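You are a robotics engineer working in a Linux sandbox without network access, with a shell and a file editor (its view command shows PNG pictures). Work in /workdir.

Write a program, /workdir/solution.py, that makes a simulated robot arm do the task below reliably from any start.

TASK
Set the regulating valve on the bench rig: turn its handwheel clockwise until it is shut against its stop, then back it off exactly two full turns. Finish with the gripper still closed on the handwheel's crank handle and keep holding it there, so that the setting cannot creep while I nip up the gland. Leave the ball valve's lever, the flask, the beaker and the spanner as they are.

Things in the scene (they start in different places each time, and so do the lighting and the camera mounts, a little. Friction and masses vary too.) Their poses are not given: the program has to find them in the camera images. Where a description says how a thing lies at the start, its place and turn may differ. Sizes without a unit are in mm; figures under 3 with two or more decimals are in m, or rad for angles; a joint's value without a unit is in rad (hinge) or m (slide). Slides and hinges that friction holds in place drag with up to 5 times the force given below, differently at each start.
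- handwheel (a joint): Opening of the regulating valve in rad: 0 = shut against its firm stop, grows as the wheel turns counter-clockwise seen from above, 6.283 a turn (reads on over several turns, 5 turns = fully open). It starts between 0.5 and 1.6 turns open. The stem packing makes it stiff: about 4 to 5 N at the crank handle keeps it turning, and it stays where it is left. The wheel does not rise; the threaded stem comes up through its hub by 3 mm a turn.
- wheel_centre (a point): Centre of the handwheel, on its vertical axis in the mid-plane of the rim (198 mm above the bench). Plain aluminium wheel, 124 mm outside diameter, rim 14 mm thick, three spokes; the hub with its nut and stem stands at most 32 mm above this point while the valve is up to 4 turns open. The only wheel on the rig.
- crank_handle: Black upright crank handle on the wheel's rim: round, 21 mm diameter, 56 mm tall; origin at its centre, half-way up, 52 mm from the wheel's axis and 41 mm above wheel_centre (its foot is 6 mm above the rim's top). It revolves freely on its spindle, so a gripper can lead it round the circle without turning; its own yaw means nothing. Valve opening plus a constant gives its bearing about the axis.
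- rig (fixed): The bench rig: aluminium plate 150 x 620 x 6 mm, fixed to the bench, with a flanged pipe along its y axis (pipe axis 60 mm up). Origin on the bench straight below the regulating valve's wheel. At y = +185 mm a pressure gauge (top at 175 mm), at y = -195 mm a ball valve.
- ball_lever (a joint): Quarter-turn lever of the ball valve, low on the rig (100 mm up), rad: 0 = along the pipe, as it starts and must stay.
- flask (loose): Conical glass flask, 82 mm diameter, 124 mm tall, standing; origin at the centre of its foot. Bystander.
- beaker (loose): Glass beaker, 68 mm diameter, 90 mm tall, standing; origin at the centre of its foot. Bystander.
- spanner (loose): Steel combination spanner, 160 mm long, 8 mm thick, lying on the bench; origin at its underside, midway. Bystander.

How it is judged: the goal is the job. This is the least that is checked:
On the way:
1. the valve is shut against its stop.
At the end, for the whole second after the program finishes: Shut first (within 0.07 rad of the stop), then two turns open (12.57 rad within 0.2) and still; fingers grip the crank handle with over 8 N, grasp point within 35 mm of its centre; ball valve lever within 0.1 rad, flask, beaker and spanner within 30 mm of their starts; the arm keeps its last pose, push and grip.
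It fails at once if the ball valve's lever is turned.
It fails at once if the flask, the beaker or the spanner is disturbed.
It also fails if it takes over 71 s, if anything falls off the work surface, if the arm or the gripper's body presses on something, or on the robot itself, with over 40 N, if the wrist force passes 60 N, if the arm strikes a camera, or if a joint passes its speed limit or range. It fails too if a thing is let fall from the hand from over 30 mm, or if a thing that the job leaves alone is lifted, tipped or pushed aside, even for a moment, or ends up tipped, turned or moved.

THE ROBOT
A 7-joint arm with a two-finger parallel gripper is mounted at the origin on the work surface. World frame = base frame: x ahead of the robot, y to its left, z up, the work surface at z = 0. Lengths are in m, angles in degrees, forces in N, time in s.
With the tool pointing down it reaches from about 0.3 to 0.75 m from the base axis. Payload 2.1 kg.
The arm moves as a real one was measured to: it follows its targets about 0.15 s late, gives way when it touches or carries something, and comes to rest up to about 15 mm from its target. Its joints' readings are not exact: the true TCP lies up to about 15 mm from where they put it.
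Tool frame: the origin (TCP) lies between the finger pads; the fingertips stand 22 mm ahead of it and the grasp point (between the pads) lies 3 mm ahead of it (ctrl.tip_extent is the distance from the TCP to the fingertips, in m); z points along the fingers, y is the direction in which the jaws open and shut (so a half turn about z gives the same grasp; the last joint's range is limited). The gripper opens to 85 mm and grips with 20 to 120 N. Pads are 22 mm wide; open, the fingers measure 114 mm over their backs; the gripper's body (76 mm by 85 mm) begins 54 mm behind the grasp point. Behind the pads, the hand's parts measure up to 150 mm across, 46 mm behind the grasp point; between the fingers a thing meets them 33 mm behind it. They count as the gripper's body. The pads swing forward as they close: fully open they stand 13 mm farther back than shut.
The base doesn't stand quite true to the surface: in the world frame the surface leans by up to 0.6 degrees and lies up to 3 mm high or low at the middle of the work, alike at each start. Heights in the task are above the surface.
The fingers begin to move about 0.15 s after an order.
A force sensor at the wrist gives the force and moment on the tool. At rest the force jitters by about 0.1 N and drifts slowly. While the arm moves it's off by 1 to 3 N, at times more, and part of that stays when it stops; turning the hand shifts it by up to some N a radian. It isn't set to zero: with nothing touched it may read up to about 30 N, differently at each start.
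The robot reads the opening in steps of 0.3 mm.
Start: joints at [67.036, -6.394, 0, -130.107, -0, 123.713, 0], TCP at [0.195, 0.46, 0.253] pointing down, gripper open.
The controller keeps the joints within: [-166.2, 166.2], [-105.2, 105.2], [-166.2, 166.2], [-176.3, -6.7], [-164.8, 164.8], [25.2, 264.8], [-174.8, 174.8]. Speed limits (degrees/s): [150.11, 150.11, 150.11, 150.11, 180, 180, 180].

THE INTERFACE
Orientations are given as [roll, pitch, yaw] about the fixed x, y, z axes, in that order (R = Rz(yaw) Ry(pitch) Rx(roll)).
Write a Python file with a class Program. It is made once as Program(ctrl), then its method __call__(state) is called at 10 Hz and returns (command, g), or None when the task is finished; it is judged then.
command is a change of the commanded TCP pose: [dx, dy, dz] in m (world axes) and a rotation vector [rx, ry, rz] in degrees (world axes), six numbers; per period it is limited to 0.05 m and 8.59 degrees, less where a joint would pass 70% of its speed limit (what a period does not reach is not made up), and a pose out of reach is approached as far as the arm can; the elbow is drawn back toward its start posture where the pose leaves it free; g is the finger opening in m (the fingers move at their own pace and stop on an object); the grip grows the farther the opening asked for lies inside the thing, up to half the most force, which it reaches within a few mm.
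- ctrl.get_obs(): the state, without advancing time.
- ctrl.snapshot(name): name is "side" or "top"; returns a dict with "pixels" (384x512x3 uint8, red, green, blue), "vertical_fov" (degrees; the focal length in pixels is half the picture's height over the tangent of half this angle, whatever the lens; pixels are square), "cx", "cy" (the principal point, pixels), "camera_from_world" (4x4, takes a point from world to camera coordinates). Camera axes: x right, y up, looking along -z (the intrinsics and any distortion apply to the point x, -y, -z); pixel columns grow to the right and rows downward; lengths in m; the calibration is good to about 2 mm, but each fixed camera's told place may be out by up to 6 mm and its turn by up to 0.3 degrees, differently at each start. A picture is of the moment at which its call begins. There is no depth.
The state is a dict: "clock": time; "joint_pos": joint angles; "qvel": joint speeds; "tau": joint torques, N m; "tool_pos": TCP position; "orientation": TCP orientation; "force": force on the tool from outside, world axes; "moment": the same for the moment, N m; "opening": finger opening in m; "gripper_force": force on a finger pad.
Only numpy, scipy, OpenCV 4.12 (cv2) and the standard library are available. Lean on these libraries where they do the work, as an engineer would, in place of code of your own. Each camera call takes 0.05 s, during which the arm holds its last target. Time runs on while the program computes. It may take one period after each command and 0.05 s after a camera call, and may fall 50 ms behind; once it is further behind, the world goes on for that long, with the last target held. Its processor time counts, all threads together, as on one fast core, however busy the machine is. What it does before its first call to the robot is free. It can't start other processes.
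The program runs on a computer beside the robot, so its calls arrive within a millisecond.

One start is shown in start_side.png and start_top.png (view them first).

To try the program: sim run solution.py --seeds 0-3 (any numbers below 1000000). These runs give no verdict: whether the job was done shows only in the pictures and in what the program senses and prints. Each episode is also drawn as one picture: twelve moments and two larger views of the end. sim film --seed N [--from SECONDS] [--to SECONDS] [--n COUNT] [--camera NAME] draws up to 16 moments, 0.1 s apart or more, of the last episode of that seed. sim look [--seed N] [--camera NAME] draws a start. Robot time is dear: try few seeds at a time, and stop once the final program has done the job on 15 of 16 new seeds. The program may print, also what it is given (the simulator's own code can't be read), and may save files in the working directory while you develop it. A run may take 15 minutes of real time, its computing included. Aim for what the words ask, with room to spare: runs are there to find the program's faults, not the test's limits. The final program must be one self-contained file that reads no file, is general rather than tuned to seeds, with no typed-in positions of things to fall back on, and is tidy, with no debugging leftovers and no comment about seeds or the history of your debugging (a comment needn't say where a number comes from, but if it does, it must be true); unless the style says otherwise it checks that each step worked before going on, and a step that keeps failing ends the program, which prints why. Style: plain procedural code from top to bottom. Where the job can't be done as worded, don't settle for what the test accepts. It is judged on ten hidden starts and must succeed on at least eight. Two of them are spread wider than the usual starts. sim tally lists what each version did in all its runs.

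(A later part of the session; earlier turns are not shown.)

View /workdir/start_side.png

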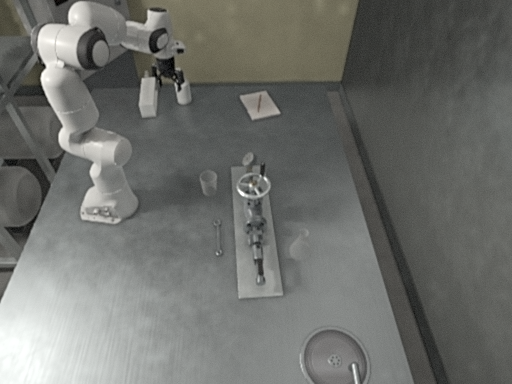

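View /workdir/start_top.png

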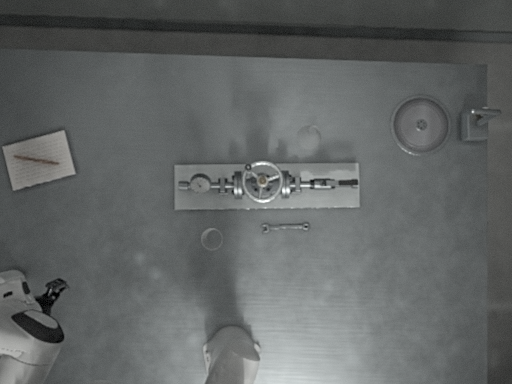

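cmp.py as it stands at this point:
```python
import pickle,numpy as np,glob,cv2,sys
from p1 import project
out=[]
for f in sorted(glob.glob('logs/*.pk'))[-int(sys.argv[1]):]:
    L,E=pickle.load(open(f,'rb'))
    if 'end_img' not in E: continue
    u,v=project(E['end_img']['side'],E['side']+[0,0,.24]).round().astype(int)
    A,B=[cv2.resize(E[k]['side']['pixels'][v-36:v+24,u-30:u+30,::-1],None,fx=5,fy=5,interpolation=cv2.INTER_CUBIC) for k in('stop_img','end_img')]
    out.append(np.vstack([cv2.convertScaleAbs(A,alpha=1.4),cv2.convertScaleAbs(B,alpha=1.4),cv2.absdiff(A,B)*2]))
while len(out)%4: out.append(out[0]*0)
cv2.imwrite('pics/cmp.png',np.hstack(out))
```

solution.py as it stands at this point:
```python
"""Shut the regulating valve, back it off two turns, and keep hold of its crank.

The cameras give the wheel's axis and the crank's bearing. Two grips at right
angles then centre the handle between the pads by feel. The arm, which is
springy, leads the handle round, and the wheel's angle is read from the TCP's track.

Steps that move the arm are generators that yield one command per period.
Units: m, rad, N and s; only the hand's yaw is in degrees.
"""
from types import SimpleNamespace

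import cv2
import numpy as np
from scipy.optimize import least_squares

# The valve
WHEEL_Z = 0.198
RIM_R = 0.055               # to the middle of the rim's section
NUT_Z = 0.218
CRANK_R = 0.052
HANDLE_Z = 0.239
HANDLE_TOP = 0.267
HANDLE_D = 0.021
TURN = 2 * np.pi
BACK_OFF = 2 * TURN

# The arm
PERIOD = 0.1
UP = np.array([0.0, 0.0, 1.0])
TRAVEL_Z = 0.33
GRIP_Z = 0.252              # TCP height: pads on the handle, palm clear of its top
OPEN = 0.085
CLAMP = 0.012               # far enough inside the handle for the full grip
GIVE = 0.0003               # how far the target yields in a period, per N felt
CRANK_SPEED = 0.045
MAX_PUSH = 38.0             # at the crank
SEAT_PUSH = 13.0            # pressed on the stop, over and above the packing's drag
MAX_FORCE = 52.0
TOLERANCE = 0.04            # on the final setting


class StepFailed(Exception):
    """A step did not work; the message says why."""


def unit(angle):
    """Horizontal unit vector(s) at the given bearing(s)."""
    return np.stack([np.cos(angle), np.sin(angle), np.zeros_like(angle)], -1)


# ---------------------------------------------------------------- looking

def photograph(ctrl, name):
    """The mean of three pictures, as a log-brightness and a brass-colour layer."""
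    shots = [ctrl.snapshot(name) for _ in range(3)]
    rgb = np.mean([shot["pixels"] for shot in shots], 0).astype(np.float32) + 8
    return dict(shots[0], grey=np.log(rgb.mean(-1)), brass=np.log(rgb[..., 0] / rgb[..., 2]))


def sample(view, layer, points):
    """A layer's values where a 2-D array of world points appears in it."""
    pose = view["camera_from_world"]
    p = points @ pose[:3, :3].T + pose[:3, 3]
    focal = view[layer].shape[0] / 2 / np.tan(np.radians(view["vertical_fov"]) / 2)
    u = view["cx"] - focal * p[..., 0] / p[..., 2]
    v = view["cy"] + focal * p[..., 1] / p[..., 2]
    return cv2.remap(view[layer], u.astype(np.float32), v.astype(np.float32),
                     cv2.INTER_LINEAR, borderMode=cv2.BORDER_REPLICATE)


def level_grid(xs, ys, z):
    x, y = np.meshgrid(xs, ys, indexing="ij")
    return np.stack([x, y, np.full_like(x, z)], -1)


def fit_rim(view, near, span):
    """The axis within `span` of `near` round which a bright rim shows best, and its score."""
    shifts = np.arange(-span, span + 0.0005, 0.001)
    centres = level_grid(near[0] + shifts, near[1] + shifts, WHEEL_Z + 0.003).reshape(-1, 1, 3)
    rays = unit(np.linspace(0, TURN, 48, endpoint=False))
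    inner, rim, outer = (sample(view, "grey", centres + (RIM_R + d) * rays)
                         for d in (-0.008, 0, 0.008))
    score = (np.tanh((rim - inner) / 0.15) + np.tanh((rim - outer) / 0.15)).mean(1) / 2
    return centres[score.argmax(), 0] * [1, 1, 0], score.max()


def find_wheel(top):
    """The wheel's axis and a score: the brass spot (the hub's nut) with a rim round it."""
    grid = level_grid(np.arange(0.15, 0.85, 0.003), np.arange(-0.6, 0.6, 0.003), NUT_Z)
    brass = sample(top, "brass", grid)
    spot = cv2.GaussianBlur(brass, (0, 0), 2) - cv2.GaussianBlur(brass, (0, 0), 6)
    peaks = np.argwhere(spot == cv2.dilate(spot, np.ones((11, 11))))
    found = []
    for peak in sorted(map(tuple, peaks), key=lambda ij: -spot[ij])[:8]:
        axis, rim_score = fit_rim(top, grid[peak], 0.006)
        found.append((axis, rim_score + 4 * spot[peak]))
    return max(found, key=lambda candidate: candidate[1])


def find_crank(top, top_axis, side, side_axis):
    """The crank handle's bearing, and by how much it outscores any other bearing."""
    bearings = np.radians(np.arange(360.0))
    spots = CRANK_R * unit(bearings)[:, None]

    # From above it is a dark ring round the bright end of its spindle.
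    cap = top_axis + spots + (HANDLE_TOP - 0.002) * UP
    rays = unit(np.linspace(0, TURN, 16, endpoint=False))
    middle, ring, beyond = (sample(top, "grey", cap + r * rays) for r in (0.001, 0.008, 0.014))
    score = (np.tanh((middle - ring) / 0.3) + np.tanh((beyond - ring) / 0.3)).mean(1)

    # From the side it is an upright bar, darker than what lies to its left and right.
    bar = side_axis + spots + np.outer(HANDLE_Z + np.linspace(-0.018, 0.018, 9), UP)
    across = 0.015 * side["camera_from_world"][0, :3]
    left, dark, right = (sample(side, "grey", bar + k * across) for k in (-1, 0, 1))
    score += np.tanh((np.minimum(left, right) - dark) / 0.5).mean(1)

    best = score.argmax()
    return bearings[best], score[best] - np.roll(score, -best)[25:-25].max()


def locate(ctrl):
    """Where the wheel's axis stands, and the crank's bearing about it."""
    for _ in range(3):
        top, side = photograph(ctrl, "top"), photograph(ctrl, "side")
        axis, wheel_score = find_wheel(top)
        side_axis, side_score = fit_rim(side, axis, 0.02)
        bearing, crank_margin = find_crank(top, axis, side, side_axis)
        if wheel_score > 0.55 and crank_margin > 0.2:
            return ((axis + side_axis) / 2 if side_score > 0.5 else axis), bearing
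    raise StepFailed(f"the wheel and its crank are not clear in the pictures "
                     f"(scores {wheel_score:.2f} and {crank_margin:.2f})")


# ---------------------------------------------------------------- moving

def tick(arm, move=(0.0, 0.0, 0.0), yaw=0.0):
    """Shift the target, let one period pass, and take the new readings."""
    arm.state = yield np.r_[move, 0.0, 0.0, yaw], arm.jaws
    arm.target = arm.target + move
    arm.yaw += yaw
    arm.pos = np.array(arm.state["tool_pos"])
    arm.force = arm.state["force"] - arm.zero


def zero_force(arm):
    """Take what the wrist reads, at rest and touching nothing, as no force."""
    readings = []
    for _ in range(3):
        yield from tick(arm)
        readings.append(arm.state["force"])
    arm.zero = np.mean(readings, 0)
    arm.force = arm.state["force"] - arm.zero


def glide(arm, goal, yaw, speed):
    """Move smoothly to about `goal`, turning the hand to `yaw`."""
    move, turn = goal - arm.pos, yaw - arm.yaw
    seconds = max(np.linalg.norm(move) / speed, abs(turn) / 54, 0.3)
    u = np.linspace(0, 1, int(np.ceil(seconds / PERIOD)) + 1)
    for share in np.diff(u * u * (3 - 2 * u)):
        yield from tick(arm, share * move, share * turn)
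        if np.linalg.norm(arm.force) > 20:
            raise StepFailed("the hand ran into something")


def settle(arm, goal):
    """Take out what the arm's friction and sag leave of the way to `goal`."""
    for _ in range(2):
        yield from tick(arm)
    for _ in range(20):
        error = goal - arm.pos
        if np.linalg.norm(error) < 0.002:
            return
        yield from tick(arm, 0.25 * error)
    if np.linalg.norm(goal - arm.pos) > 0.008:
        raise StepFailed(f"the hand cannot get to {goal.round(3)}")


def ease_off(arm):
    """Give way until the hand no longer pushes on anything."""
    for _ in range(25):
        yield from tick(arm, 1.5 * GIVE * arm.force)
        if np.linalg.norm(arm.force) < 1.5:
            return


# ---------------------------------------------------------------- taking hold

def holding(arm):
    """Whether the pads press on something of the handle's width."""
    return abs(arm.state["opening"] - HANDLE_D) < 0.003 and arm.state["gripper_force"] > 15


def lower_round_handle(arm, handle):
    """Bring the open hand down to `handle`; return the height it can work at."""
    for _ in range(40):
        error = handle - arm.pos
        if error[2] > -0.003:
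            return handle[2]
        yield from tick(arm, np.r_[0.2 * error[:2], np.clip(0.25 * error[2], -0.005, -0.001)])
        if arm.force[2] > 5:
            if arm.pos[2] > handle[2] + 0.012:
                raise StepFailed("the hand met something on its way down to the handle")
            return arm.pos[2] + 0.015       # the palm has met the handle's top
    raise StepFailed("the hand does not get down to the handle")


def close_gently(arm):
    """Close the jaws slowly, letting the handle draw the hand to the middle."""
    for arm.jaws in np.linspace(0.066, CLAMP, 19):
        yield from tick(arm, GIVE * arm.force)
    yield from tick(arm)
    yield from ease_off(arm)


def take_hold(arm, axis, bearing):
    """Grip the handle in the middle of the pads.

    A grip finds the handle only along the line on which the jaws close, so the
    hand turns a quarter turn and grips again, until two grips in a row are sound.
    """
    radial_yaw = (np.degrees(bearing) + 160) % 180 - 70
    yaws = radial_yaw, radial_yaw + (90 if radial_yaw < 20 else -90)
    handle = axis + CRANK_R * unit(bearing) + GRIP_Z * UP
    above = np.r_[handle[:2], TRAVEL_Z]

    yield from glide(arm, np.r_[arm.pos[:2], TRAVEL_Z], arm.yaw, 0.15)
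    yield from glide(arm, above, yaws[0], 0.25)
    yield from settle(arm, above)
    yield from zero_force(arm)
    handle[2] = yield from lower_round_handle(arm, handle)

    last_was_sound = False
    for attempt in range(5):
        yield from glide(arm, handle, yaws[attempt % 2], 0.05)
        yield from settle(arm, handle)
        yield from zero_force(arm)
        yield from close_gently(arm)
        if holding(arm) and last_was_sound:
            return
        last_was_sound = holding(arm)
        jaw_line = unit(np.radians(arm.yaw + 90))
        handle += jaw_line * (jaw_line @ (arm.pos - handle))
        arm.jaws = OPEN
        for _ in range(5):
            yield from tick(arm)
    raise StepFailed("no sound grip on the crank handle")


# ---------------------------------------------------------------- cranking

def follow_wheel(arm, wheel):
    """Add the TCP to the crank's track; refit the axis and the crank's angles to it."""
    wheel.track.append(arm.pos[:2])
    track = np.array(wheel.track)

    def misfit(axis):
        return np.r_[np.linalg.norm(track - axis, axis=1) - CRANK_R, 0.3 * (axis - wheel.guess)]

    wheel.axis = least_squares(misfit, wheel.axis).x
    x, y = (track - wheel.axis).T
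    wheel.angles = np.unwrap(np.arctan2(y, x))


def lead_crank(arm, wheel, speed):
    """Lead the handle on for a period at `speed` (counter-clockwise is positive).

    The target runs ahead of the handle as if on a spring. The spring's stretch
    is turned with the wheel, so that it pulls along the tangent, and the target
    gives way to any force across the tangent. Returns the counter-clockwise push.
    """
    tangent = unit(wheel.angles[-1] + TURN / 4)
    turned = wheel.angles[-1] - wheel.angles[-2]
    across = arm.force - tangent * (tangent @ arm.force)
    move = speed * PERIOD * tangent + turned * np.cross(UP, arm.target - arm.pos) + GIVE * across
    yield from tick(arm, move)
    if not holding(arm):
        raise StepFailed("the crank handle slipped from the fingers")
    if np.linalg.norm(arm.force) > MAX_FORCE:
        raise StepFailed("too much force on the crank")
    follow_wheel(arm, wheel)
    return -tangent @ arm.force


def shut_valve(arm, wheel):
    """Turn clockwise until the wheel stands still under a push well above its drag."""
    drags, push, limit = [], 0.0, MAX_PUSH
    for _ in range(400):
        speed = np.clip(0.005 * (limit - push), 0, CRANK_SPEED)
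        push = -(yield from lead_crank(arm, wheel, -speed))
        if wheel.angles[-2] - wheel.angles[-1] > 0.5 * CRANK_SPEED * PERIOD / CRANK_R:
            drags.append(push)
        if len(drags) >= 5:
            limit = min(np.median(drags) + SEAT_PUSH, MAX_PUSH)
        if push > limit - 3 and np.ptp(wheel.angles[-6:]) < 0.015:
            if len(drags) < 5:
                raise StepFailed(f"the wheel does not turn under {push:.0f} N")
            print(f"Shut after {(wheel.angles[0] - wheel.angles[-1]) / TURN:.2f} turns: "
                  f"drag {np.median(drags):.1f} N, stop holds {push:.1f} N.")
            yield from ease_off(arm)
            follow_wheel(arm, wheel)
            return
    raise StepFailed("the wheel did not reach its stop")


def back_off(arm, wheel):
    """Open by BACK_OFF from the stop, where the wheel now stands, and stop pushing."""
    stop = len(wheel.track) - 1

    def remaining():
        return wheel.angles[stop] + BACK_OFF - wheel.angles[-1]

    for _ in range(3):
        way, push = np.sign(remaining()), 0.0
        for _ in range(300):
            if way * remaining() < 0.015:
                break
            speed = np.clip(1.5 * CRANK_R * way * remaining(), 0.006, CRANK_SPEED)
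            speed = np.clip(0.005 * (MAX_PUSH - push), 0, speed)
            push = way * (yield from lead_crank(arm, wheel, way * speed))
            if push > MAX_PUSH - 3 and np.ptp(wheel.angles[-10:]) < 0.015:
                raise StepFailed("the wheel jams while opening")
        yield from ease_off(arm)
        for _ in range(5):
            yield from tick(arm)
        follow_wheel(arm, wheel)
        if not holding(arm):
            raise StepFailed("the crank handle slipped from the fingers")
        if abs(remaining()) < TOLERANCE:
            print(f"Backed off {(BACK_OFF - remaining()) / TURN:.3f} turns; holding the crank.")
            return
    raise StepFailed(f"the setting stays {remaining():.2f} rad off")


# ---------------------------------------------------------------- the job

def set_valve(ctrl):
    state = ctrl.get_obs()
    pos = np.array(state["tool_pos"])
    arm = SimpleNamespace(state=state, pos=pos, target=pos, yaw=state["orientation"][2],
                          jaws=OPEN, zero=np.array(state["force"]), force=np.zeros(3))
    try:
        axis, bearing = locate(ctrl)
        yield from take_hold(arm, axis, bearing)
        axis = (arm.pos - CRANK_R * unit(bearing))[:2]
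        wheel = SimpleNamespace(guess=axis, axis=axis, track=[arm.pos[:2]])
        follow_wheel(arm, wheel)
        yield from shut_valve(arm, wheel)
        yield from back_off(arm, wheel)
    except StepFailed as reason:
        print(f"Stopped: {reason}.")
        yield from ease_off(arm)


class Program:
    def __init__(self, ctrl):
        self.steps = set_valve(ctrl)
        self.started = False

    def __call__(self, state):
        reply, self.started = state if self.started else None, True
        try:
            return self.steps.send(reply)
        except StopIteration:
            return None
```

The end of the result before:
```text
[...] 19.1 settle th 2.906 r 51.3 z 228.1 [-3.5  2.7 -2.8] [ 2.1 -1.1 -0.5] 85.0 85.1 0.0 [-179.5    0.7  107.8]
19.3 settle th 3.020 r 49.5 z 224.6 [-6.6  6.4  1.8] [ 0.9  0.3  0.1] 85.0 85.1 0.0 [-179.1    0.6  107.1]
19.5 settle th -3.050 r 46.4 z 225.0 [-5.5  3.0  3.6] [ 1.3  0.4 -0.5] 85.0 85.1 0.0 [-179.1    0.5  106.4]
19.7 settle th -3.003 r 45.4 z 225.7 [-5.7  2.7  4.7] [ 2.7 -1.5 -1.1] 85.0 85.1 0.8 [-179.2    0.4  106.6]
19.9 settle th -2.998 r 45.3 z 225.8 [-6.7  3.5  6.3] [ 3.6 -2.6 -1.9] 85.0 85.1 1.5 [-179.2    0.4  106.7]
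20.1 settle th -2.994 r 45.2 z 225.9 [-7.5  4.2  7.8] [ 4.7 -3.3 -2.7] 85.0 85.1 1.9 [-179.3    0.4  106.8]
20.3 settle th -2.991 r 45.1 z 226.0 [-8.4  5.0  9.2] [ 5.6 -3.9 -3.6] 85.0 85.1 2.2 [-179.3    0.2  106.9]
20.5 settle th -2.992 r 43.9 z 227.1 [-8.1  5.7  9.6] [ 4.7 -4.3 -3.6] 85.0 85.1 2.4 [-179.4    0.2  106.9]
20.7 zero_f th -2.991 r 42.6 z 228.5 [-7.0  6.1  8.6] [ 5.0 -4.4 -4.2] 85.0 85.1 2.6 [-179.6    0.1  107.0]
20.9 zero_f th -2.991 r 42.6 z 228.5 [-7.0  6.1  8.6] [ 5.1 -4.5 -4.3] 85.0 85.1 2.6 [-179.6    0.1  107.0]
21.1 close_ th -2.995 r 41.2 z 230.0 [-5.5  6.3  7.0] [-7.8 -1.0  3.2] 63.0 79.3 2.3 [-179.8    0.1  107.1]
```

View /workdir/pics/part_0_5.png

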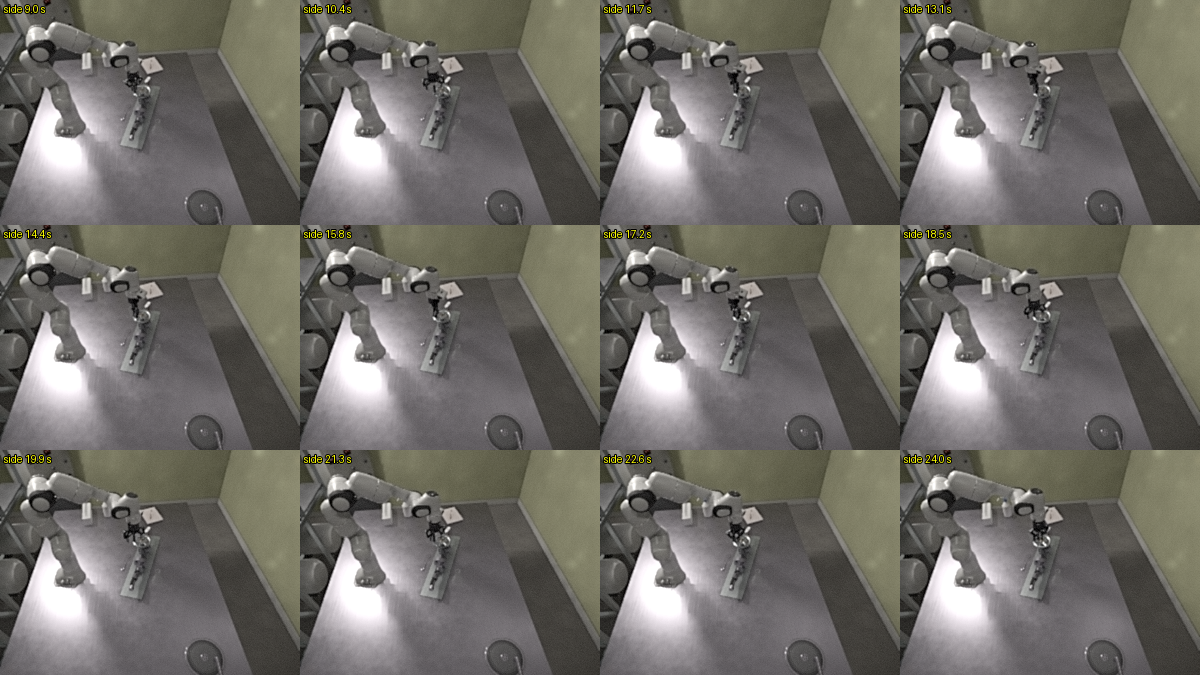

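```bash
cd /workdir; python3 - <<'E'
s=open('solution.py').read()
def rep(a,b):
    global s
    assert s.count(a)==1,a
    s=s.replace(a,b)
rep("GRIP_Z = 0.252              # TCP height: pads on the handle, palm clear of its top","GRIP_Z = 0.255              # TCP height: pads on the handle, knuckles clear of its top")
rep("MAX_FORCE = 52.0\n","MAX_FORCE = 50.0            # at the wrist, while cranking\nBUMP = 14.0                 # at the wrist, while the hand should be free\n")
rep('''def zero_force(arm):''','''def free_tick(arm, move, yaw=0.0):
    """A period of a move in which the hand should touch nothing."""
    yield from tick(arm, move, yaw)
    if np.linalg.norm(arm.force) > BUMP:
        raise StepFailed("the hand ran into something")


def zero_force(arm):''')
rep('''        yield from tick(arm, share * move, share * turn)
        if np.linalg.norm(arm.force) > 20:
            raise StepFailed("the hand ran into something")
''','''        yield from free_tick(arm, share * move, share * turn)
''')
rep("yield from tick(arm, 0.25 * error)","yield from free_tick(arm, 0.25 * error)")
rep('''    for _ in range(25):
        yield from tick(arm, 1.5 * GIVE * arm.force)
        if np.linalg.norm(arm.force) < 1.5:
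            return
''','''    start = arm.pos
    for _ in range(25):
        yield from tick(arm, 1.5 * GIVE * arm.force)
        if np.linalg.norm(arm.force) < 1.5 or np.linalg.norm(arm.pos - start) > 0.008:
            return
''')
rep('"""Give way until the hand no longer pushes on anything."""','"""Give way until the hand no longer pushes on anything, or has come free."""')
a=s.index("def lower_round_handle");b=s.index("def close_gently")
s=s[:a]+'''def lower_round_handle(arm, handle):
    """Bring the open hand straight down to `handle`."""
    for _ in range(40):
        error = handle - arm.pos
        if error[2] > -0.003:
            return
        descent = np.clip(0.25 * error[2], -0.005, -0.001)
        yield from free_tick(arm, np.r_[0.2 * error[:2], descent])
    raise StepFailed("the hand does not get down to the handle")


'''+s[b:]
rep("handle[2] = yield from lower","yield from lower")
open('solution.py','w').write(s)
E
cat solution.py devtail.py > st1.py; cat >> st1.py <<'E'
_lo=locate
def locate(ctrl):
    a,b=_lo(ctrl); d=0.016*unit(b+np.pi/2)*np.sign(unit(b+np.pi/2)@[-.5,1,0]); print('inject',d.round(3),'bearing',round(b,2)); return a+d,b
_cg=close_gently
def close_gently(arm):
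    yield from _cg(arm); print('grip %.1f'%(arm.state['opening']*1e3),(arm.pos*1e3).round(1))
def shut_valve(arm,wheel):
    p=arm.pos.copy();arm.jaws=OPEN
    for _ in range(4): yield from tick(arm)
    p[2]=.305
    yield from glide(arm,p,arm.yaw,.08); arm.jaws=0
    yield from settle(arm,p)
    for _ in range(5): yield from tick(arm)
    yield from zero_force(arm)
    for _ in range(40):
        yield from tick(arm,np.r_[.2*(p-arm.pos)[:2],-.0015])
        if arm.force[2]>3: break
    print('reading minus true height mm',round((arm.pos[2]-.289)*1e3,1),arm.force.round(1))
    raise StepFailed('test over')
E
sim run st1.py --seeds 5-9
```

```text
seed 5: ran (25.6 s)
  peaks (forces smoothed over 0.04 s; joint_speed as a share of its limit): {'wrist_N': 6.46, 'joint_speed': 0.42}
  printed:
    inject [-0.005  0.015 -0.   ] bearing 3.44
    grip 11.9 [427.8 110.4 253.4]
    grip 19.3 [434.1  98.6 261.8]
    grip 19.7 [437.8  96.8 256. ]
    reading minus true height mm 4.1 [-1.4 -0.5  6.1]
    Stopped: test over.
    free_t@0.4 settle@2.7 free_t@2.9 zero_f@3.7 free_t@4.0 settle@6.0 zero_f@6.2 close_@6.5 ease_o@8.5 take_h@8.6 free_t@9.1 settle@10.8 free_t@11.0 zero_f@11.8 close_@12.1 ease_o@14.1 take_h@14.3 free_t@14.8 settle@16.5 free_t@16.7 zero_f@17.4 close_@17.7 ease_o@19.7 shut_v@20.1 free_t@20.5 settle@21.2 free_t@21.4 shut_v@22.1 zero_f@22.6 shut_v@22.9 ease_o@24.0
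    z 256.0..306.1 open 0.0..55.3 tilt 1.3 endF [-0.9 -0.2  1. ] grip 0
seed 6: ran (24.5 s)
  peaks (forces smoothed over 0.04 s; joint_speed as a share of its limit): {'wrist_N': 7.02, 'joint_speed': 0.43}
  printed:
    inject [ 0.001  0.016 -0.   ] bearing 3.05
    grip 11.9 [497.3   6.6 253.8]
    grip 19.3 [499.7  -4.2 259.2]
    grip 19.7 [501.2  -3.1 255.7]
    reading minus true height mm 5.1 [-0.9  0.4  7.6]
    Stopped: test over.
    free_t@0.4 settle@3.2 free_t@3.4 zero_f@4.4 free_t@4.7 settle@6.7 zero_f@6.9 close_@7.2 ease_o@9.2 take_h@9.3 free_t@9.8 settle@11.5 zero_f@11.7 close_@12.0 ease_o@14.0 take_h@14.1 free_t@14.6 settle@16.3 zero_f@16.5 close_@16.8 ease_o@18.8 shut_v@19.3 free_t@19.7 settle@20.4 free_t@20.6 shut_v@21.0 zero_f@21.5 shut_v@21.8 ease_o@22.9
    z 255.6..305.1 open 0.0..55.3 tilt 0.8 endF [-0.9 -0.1  1.1] grip 0
seed 7: ran (25.8 s)
  peaks (forces smoothed over 0.04 s; joint_speed as a share of its limit): {'wrist_N': 6.58, 'joint_speed': 0.42}
  printed:
    inject [-0.016  0.001 -0.   ] bearing 4.66
    grip 11.9 [670.2  -4.7 253. ]
    grip 19.7 [683.3  -7.4 256.9]
    grip 19.7 [684.1 -15.2 256.3]
    reading minus true height mm 6.9 [-0.3 -0.1  4.2]
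    Stopped: test over.
    free_t@0.4 settle@3.7 free_t@3.9 zero_f@4.6 free_t@4.9 settle@6.9 zero_f@7.1 close_@7.4 ease_o@9.4 take_h@9.5 free_t@10.0 settle@11.7 zero_f@11.9 close_@12.2 ease_o@14.2 take_h@14.6 free_t@15.1 settle@16.8 free_t@17.0 zero_f@17.4 close_@17.7 ease_o@19.7 shut_v@20.4 free_t@20.8 settle@21.5 free_t@21.7 shut_v@22.3 zero_f@22.8 shut_v@23.1 ease_o@24.0
    z 256.2..305.8 open 0.0..55.3 tilt 1.0 endF [-1.1 -0.   0.8] grip 1
seed 8: ran (26.6 s)
  peaks (forces smoothed over 0.04 s; joint_speed as a share of its limit): {'wrist_N': 4.66, 'joint_speed': 0.43}
  printed:
    inject [ 0.01   0.012 -0.   ] bearing 2.44
    grip 11.9 [490.4 138.9 254.3]
    grip 19.7 [480.1 129.8 257.4]
    grip 19.7 [482.5 128.4 255.7]
    reading minus true height mm 4.4 [-1.  -0.2  3.8]
    Stopped: test over.
    free_t@0.4 settle@2.8 free_t@3.0 zero_f@4.2 free_t@4.5 settle@6.5 zero_f@6.7 close_@7.0 ease_o@9.0 take_h@9.4 free_t@9.9 settle@11.6 free_t@11.8 zero_f@12.9 close_@13.2 ease_o@15.2 take_h@16.1 free_t@16.6 settle@18.3 zero_f@18.5 close_@18.8 ease_o@20.8 shut_v@21.6 free_t@22.0 settle@22.7 shut_v@22.9 zero_f@23.4 shut_v@23.7 ease_o@24.9
    z 255.1..305.6 open 0.0..65.8 tilt 1.2 endF [-0.7 -0.1  1.1] grip 1
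seed 9: ran (26.8 s)
  peaks (forces smoothed over 0.04 s; joint_speed as a share of its limit): {'wrist_N': 5.61, 'joint_speed': 0.43}
  printed:
    inject [-0.016  0.002  0.   ] bearing 1.45
    grip 11.9 [ 521.  -111.8  255.2]
    grip 19.3 [ 533.5 -113.1  258.4]
    grip 19.7 [ 530.3 -122.4  255.3]
    reading minus true height mm 6.1 [-1.1  0.2  3.3]
    Stopped: test over.
    free_t@0.4 settle@3.7 free_t@3.9 zero_f@4.6 free_t@4.9 settle@6.9 zero_f@7.1 close_@7.4 ease_o@9.4 take_h@9.5 free_t@10.0 settle@11.7 free_t@11.9 zero_f@12.3 close_@12.6 ease_o@14.6 take_h@15.0 free_t@15.5 settle@17.2 free_t@17.4 zero_f@18.1 close_@18.4 ease_o@20.4 shut_v@21.0 free_t@21.4 settle@22.1 free_t@22.3 shut_v@23.2 zero_f@23.7 shut_v@24.0 ease_o@25.0
    z 255.0..304.8 open 0.0..55.3 tilt 1.3 endF [-0.3 -0.   0.4] grip 0
seed 5 drawn, picture: /workdir/pics/film_34_5.png
seed 6 drawn, picture: /workdir/pics/film_34_6.png
seed 7 drawn, picture: /workdir/pics/film_34_7.png
seed 8 drawn, picture: /workdir/pics/film_34_8.png
seed 9 drawn, picture: /workdir/pics/film_34_9.png
5 run
```

```bash
cd /workdir; sed -i 's/GRIP_Z = 0.255 /GRIP_Z = 0.257 /' solution.py; cat solution.py devtail.py > dev.py; sim run dev.py --seeds 10-13 | grep -v '@'; python3 cmp.py 4
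```

View /workdir/pics/cmp.png

```text
seed 10: ran (49.8 s)
  peaks (forces smoothed over 0.04 s; joint_speed as a share of its limit): {'wrist_N': 17.4, 'joint_speed': 0.43}
  printed:
    Shut after 1.09 turns: drag 4.9 N, stop holds 17.6 N.
    Backed off 1.999 turns; holding the crank.
    axis [0.557 0.018] -top [ 3.7 -8.2] -side [  6.7 -22.2] -guess [ 1.5 -4.5] margin 1.60
    z 255.9..257.2 open 19.7..19.7 tilt 1.5 endF [-0.6 -0.1  0.1] grip 59
seed 11: ran (38.8 s)
  peaks (forces smoothed over 0.04 s; joint_speed as a share of its limit): {'wrist_N': 17.73, 'joint_speed': 0.43}
  printed:
    Shut after 0.68 turns: drag 4.9 N, stop holds 17.3 N.
    Backed off 2.000 turns; holding the crank.
    axis [0.529 0.108] -top [11.2 -7.4] -side [  5.2 -14.4] -guess [ 4.7 -5.6] margin 2.09
    z 259.5..260.7 open 19.3..19.3 tilt 1.4 endF [-1.4 -0.1 -0.1] grip 59
seed 12: ran (40.9 s)
  peaks (forces smoothed over 0.04 s; joint_speed as a share of its limit): {'wrist_N': 18.38, 'joint_speed': 0.43}
  printed:
    Shut after 0.91 turns: drag 4.9 N, stop holds 18.3 N.
    Backed off 1.999 turns; holding the crank.
    axis [0.448 0.173] -top [  8.3 -12.2] -side [ 17.3 -14.2] -guess [-1.2 -3. ] margin 0.77
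    z 257.3..258.4 open 19.3..19.7 tilt 1.4 endF [-0.3 -0.4  0. ] grip 60
seed 13: ran (38.0 s)
  peaks (forces smoothed over 0.04 s; joint_speed as a share of its limit): {'wrist_N': 17.95, 'joint_speed': 0.43}
  printed:
    Shut after 0.61 turns: drag 4.8 N, stop holds 17.8 N.
    Backed off 1.999 turns; holding the crank.
    axis [0.594 0.036] -top [ -0.8 -11. ] -side [  9.2 -13. ] -guess [ 3.  -4.4] margin 1.90
    z 258.7..260.0 open 19.7..19.7 tilt 1.1 endF [-0.4 -0.6 -0. ] grip 59
seed 10 drawn, picture: /workdir/pics/film_38_10.png
seed 11 drawn, picture: /workdir/pics/film_38_11.png
seed 12 drawn, picture: /workdir/pics/film_38_12.png
seed 13 drawn, picture: /workdir/pics/film_38_13.png
4 run
```

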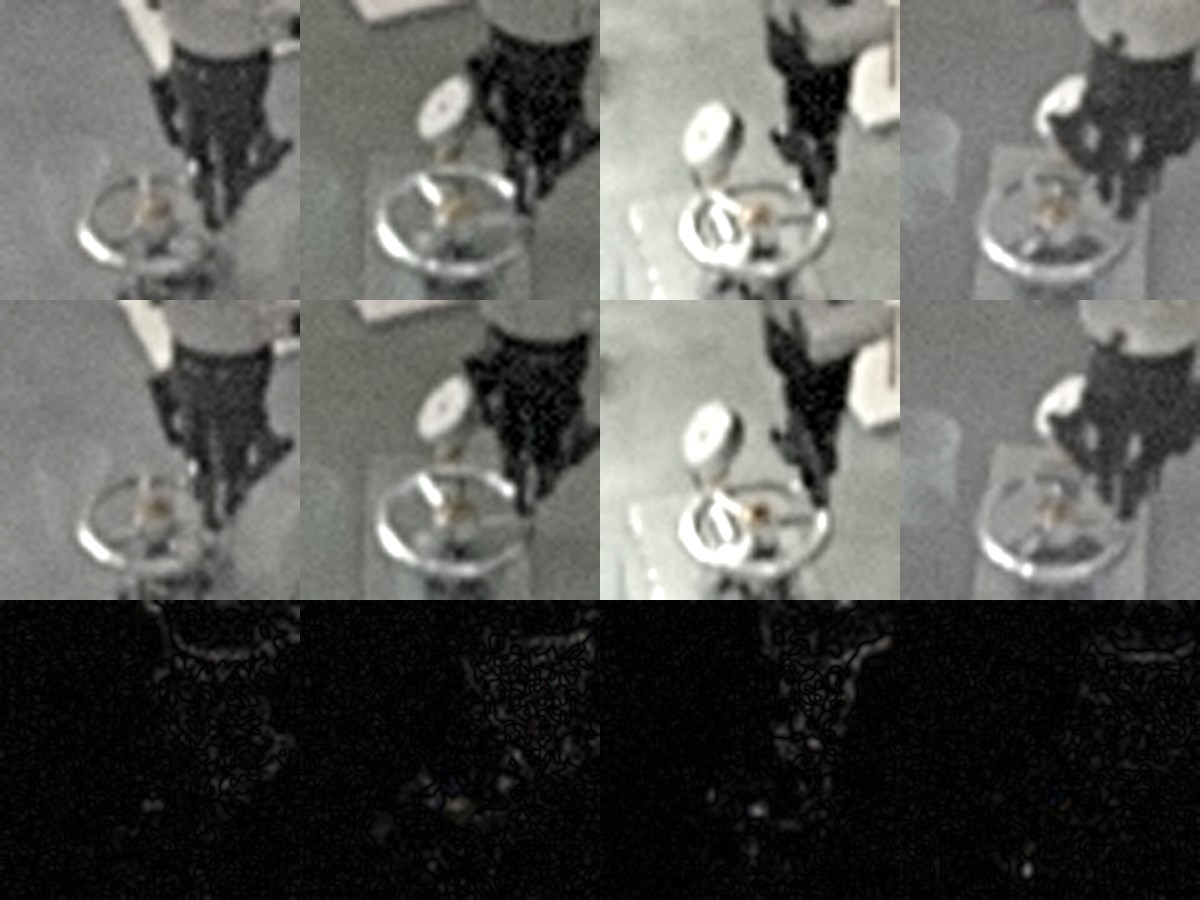

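```bash
cd /workdir; python3 - <<'E'
s=open('solution.py').read()
def rep(a,b):
    global s
    assert s.count(a)==1,a
    s=s.replace(a,b)
rep("""    for arm.jaws in np.linspace(0.066, CLAMP, 19):
""","""    for opening in np.linspace(0.066, CLAMP, 19):
        arm.jaws = opening
""")
rep("""        reply, self.started = state if self.started else None, True
""","""        reply = state if self.started else None
        self.started = True
""")
rep("""    radial_yaw = (np.degrees(bearing) + 160) % 180 - 70
""","""    # Jaws along the crank's radius first, then across it, both well within the wrist's range.
    radial_yaw = (np.degrees(bearing) + 160) % 180 - 70
""")
rep("""    def misfit(axis):
""","""    def misfit(axis):       # the pull toward the first guess steadies the fit on a short track
""")
rep("""def set_valve(ctrl):
""","""def set_valve(ctrl):
    \"\"\"The whole job. A step that fails ends it, with the reason printed and the arm relaxed.\"\"\"
""")
open('solution.py','w').write(s)
E
sim run solution.py --seeds 7
```

```text
seed 7: ran (43.4 s)
  peaks (forces smoothed over 0.04 s; joint_speed as a share of its limit): {'wrist_N': 18.69, 'joint_speed': 0.42}
  printed:
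    Shut after 0.84 turns: drag 4.9 N, stop holds 18.6 N.
    Backed off 2.000 turns; holding the crank.
seed 7 drawn, picture: /workdir/pics/film_39_7.png
1 run
```

```bash
cd /workdir; sim run solution.py --seeds 500-507 | grep -v drawn
```

```text
seed 500: ran (41.5 s)
  peaks (forces smoothed over 0.04 s; joint_speed as a share of its limit): {'wrist_N': 18.06, 'joint_speed': 0.43}
  printed:
    Shut after 1.03 turns: drag 4.9 N, stop holds 17.8 N.
    Backed off 1.999 turns; holding the crank.
seed 501: ran (44.4 s)
  peaks (forces smoothed over 0.04 s; joint_speed as a share of its limit): {'wrist_N': 17.77, 'joint_speed': 0.43}
  printed:
    Shut after 1.42 turns: drag 4.9 N, stop holds 17.7 N.
    Backed off 2.001 turns; holding the crank.
seed 502: ran (47.9 s)
  peaks (forces smoothed over 0.04 s; joint_speed as a share of its limit): {'wrist_N': 17.19, 'joint_speed': 0.42}
  printed:
    Shut after 1.07 turns: drag 4.9 N, stop holds 17.5 N.
    Backed off 2.001 turns; holding the crank.
seed 503: ran (44.4 s)
  peaks (forces smoothed over 0.04 s; joint_speed as a share of its limit): {'wrist_N': 17.69, 'joint_speed': 0.43}
  printed:
    Shut after 1.45 turns: drag 4.9 N, stop holds 17.7 N.
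    Backed off 2.000 turns; holding the crank.
seed 504: ran (45.4 s)
  peaks (forces smoothed over 0.04 s; joint_speed as a share of its limit): {'wrist_N': 17.62, 'joint_speed': 0.43}
  printed:
    Shut after 1.45 turns: drag 4.9 N, stop holds 17.8 N.
    Backed off 2.000 turns; holding the crank.
seed 505: ran (51.0 s)
  peaks (forces smoothed over 0.04 s; joint_speed as a share of its limit): {'wrist_N': 17.5, 'joint_speed': 0.43}
  printed:
    Shut after 1.32 turns: drag 4.9 N, stop holds 17.5 N.
    Backed off 2.000 turns; holding the crank.
seed 506: ran (51.0 s)
  peaks (forces smoothed over 0.04 s; joint_speed as a share of its limit): {'wrist_N': 17.7, 'joint_speed': 0.42}
  printed:
    Shut after 1.13 turns: drag 4.9 N, stop holds 17.4 N.
    Backed off 2.000 turns; holding the crank.
seed 507: ran (46.1 s)
  peaks (forces smoothed over 0.04 s; joint_speed as a share of its limit): {'wrist_N': 17.88, 'joint_speed': 0.43}
  printed:
    Shut after 0.54 turns: drag 4.9 N, stop holds 17.9 N.
    Backed off 1.999 turns; holding the crank.
8 run
```

```bash
cd /workdir; sim run solution.py --seeds 508-515 | grep -v drawn; sim tally; python3 - <<'E'
import cv2,glob,numpy as np
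ims=[cv2.imread(glob.glob(f'pics/film_*_{s}.png')[0])[675:,600:][60:380,60:520] for s in range(500,516)]
cv2.imwrite('pics/ends.png',np.vstack([np.hstack(ims[r*4:r*4+4]) for r in range(4)]))
E
```

View /workdir/pics/ends.png

```text
seed 508: ran (43.5 s)
  peaks (forces smoothed over 0.04 s; joint_speed as a share of its limit): {'wrist_N': 17.21, 'joint_speed': 0.43}
  printed:
    Shut after 0.89 turns: drag 4.7 N, stop holds 17.4 N.
    Backed off 2.000 turns; holding the crank.
seed 509: ran (44.9 s)
  peaks (forces smoothed over 0.04 s; joint_speed as a share of its limit): {'wrist_N': 17.13, 'joint_speed': 0.43}
  printed:
    Shut after 1.51 turns: drag 4.9 N, stop holds 17.1 N.
    Backed off 1.999 turns; holding the crank.
seed 510: ran (38.2 s)
  peaks (forces smoothed over 0.04 s; joint_speed as a share of its limit): {'wrist_N': 18.02, 'joint_speed': 0.42}
  printed:
    Shut after 0.54 turns: drag 4.8 N, stop holds 17.9 N.
    Backed off 1.999 turns; holding the crank.
seed 511: ran (43.0 s)
  peaks (forces smoothed over 0.04 s; joint_speed as a share of its limit): {'wrist_N': 17.57, 'joint_speed': 0.43}
  printed:
    Shut after 1.13 turns: drag 4.8 N, stop holds 17.6 N.
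    Backed off 1.999 turns; holding the crank.
seed 512: ran (41.2 s)
  peaks (forces smoothed over 0.04 s; joint_speed as a share of its limit): {'wrist_N': 17.94, 'joint_speed': 0.43}
  printed:
    Shut after 0.74 turns: drag 4.9 N, stop holds 17.8 N.
    Backed off 2.000 turns; holding the crank.
seed 513: ran (39.9 s)
  peaks (forces smoothed over 0.04 s; joint_speed as a share of its limit): {'wrist_N': 17.19, 'joint_speed': 0.43}
  printed:
    Shut after 0.70 turns: drag 4.8 N, stop holds 17.5 N.
    Backed off 1.999 turns; holding the crank.
seed 514: ran (45.3 s)
  peaks (forces smoothed over 0.04 s; joint_speed as a share of its limit): {'wrist_N': 18.25, 'joint_speed': 0.42}
  printed:
    Shut after 1.34 turns: drag 4.9 N, stop holds 18.1 N.
    Backed off 1.999 turns; holding the crank.
seed 515: ran (44.0 s)
  peaks (forces smoothed over 0.04 s; joint_speed as a share of its limit): {'wrist_N': 17.6, 'joint_speed': 0.43}
  printed:
    Shut after 1.27 turns: drag 4.8 N, stop holds 17.6 N.
    Backed off 2.000 turns; holding the crank.
8 run
version 1, grab.py: 2 runs, on seeds 0-1; peak wrist force 0 N, highest fall 0 mm, largest shift of a thing to be left alone 0 mm
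version 2, grab.py: 18 runs, on seeds 2-19; peak wrist force 0 N, highest fall 0 mm, largest shift of a thing to be left alone 0 mm
version 3, e1.py: 1 runs, on seeds 2; peak wrist force 8 N, highest fall 0 mm, largest shift of a thing to be left alone 0 mm
version 4, dev.py: 4 runs, on seeds 0-3; peak wrist force 18 N, highest fall 0 mm, largest shift of a thing to be left alone 0 mm
version 5, st1.py: 4 runs, on seeds 4-7; peak wrist force 60 N, highest fall 0 mm, largest shift of a thing to be left alone 0 mm
version 6, st1.py: 5 runs, on seeds 5-9; peak wrist force 7 N, highest fall 0 mm, largest shift of a thing to be left alone 0 mm
version 7, dev.py: 4 runs, on seeds 10-13; peak wrist force 18 N, highest fall 0 mm, largest shift of a thing to be left alone 0 mm
version 8, solution.py as it stands: 17 runs, on seeds 7,500-515; peak wrist force 19 N, highest fall 0 mm, largest shift of a thing to be left alone 0 mm
```

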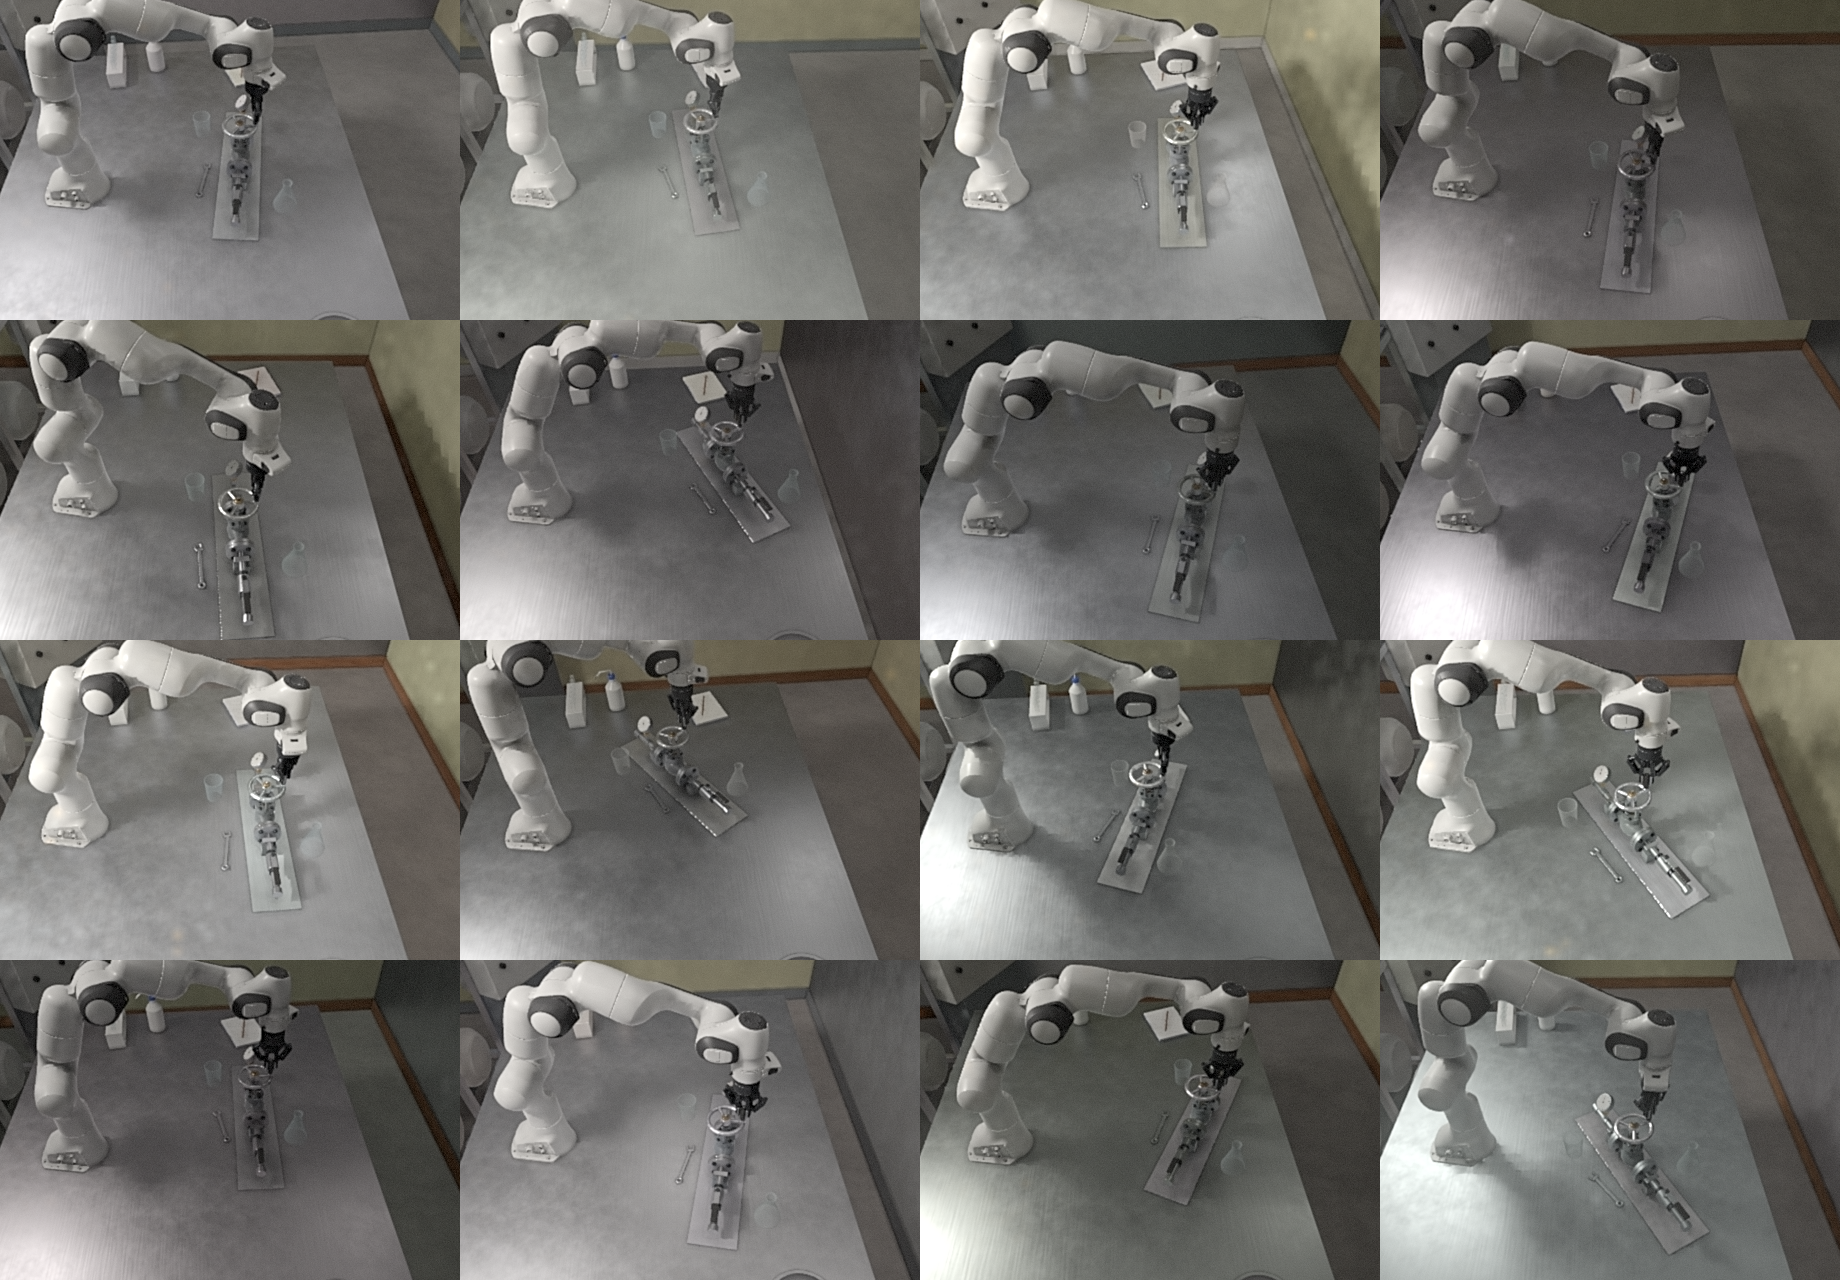

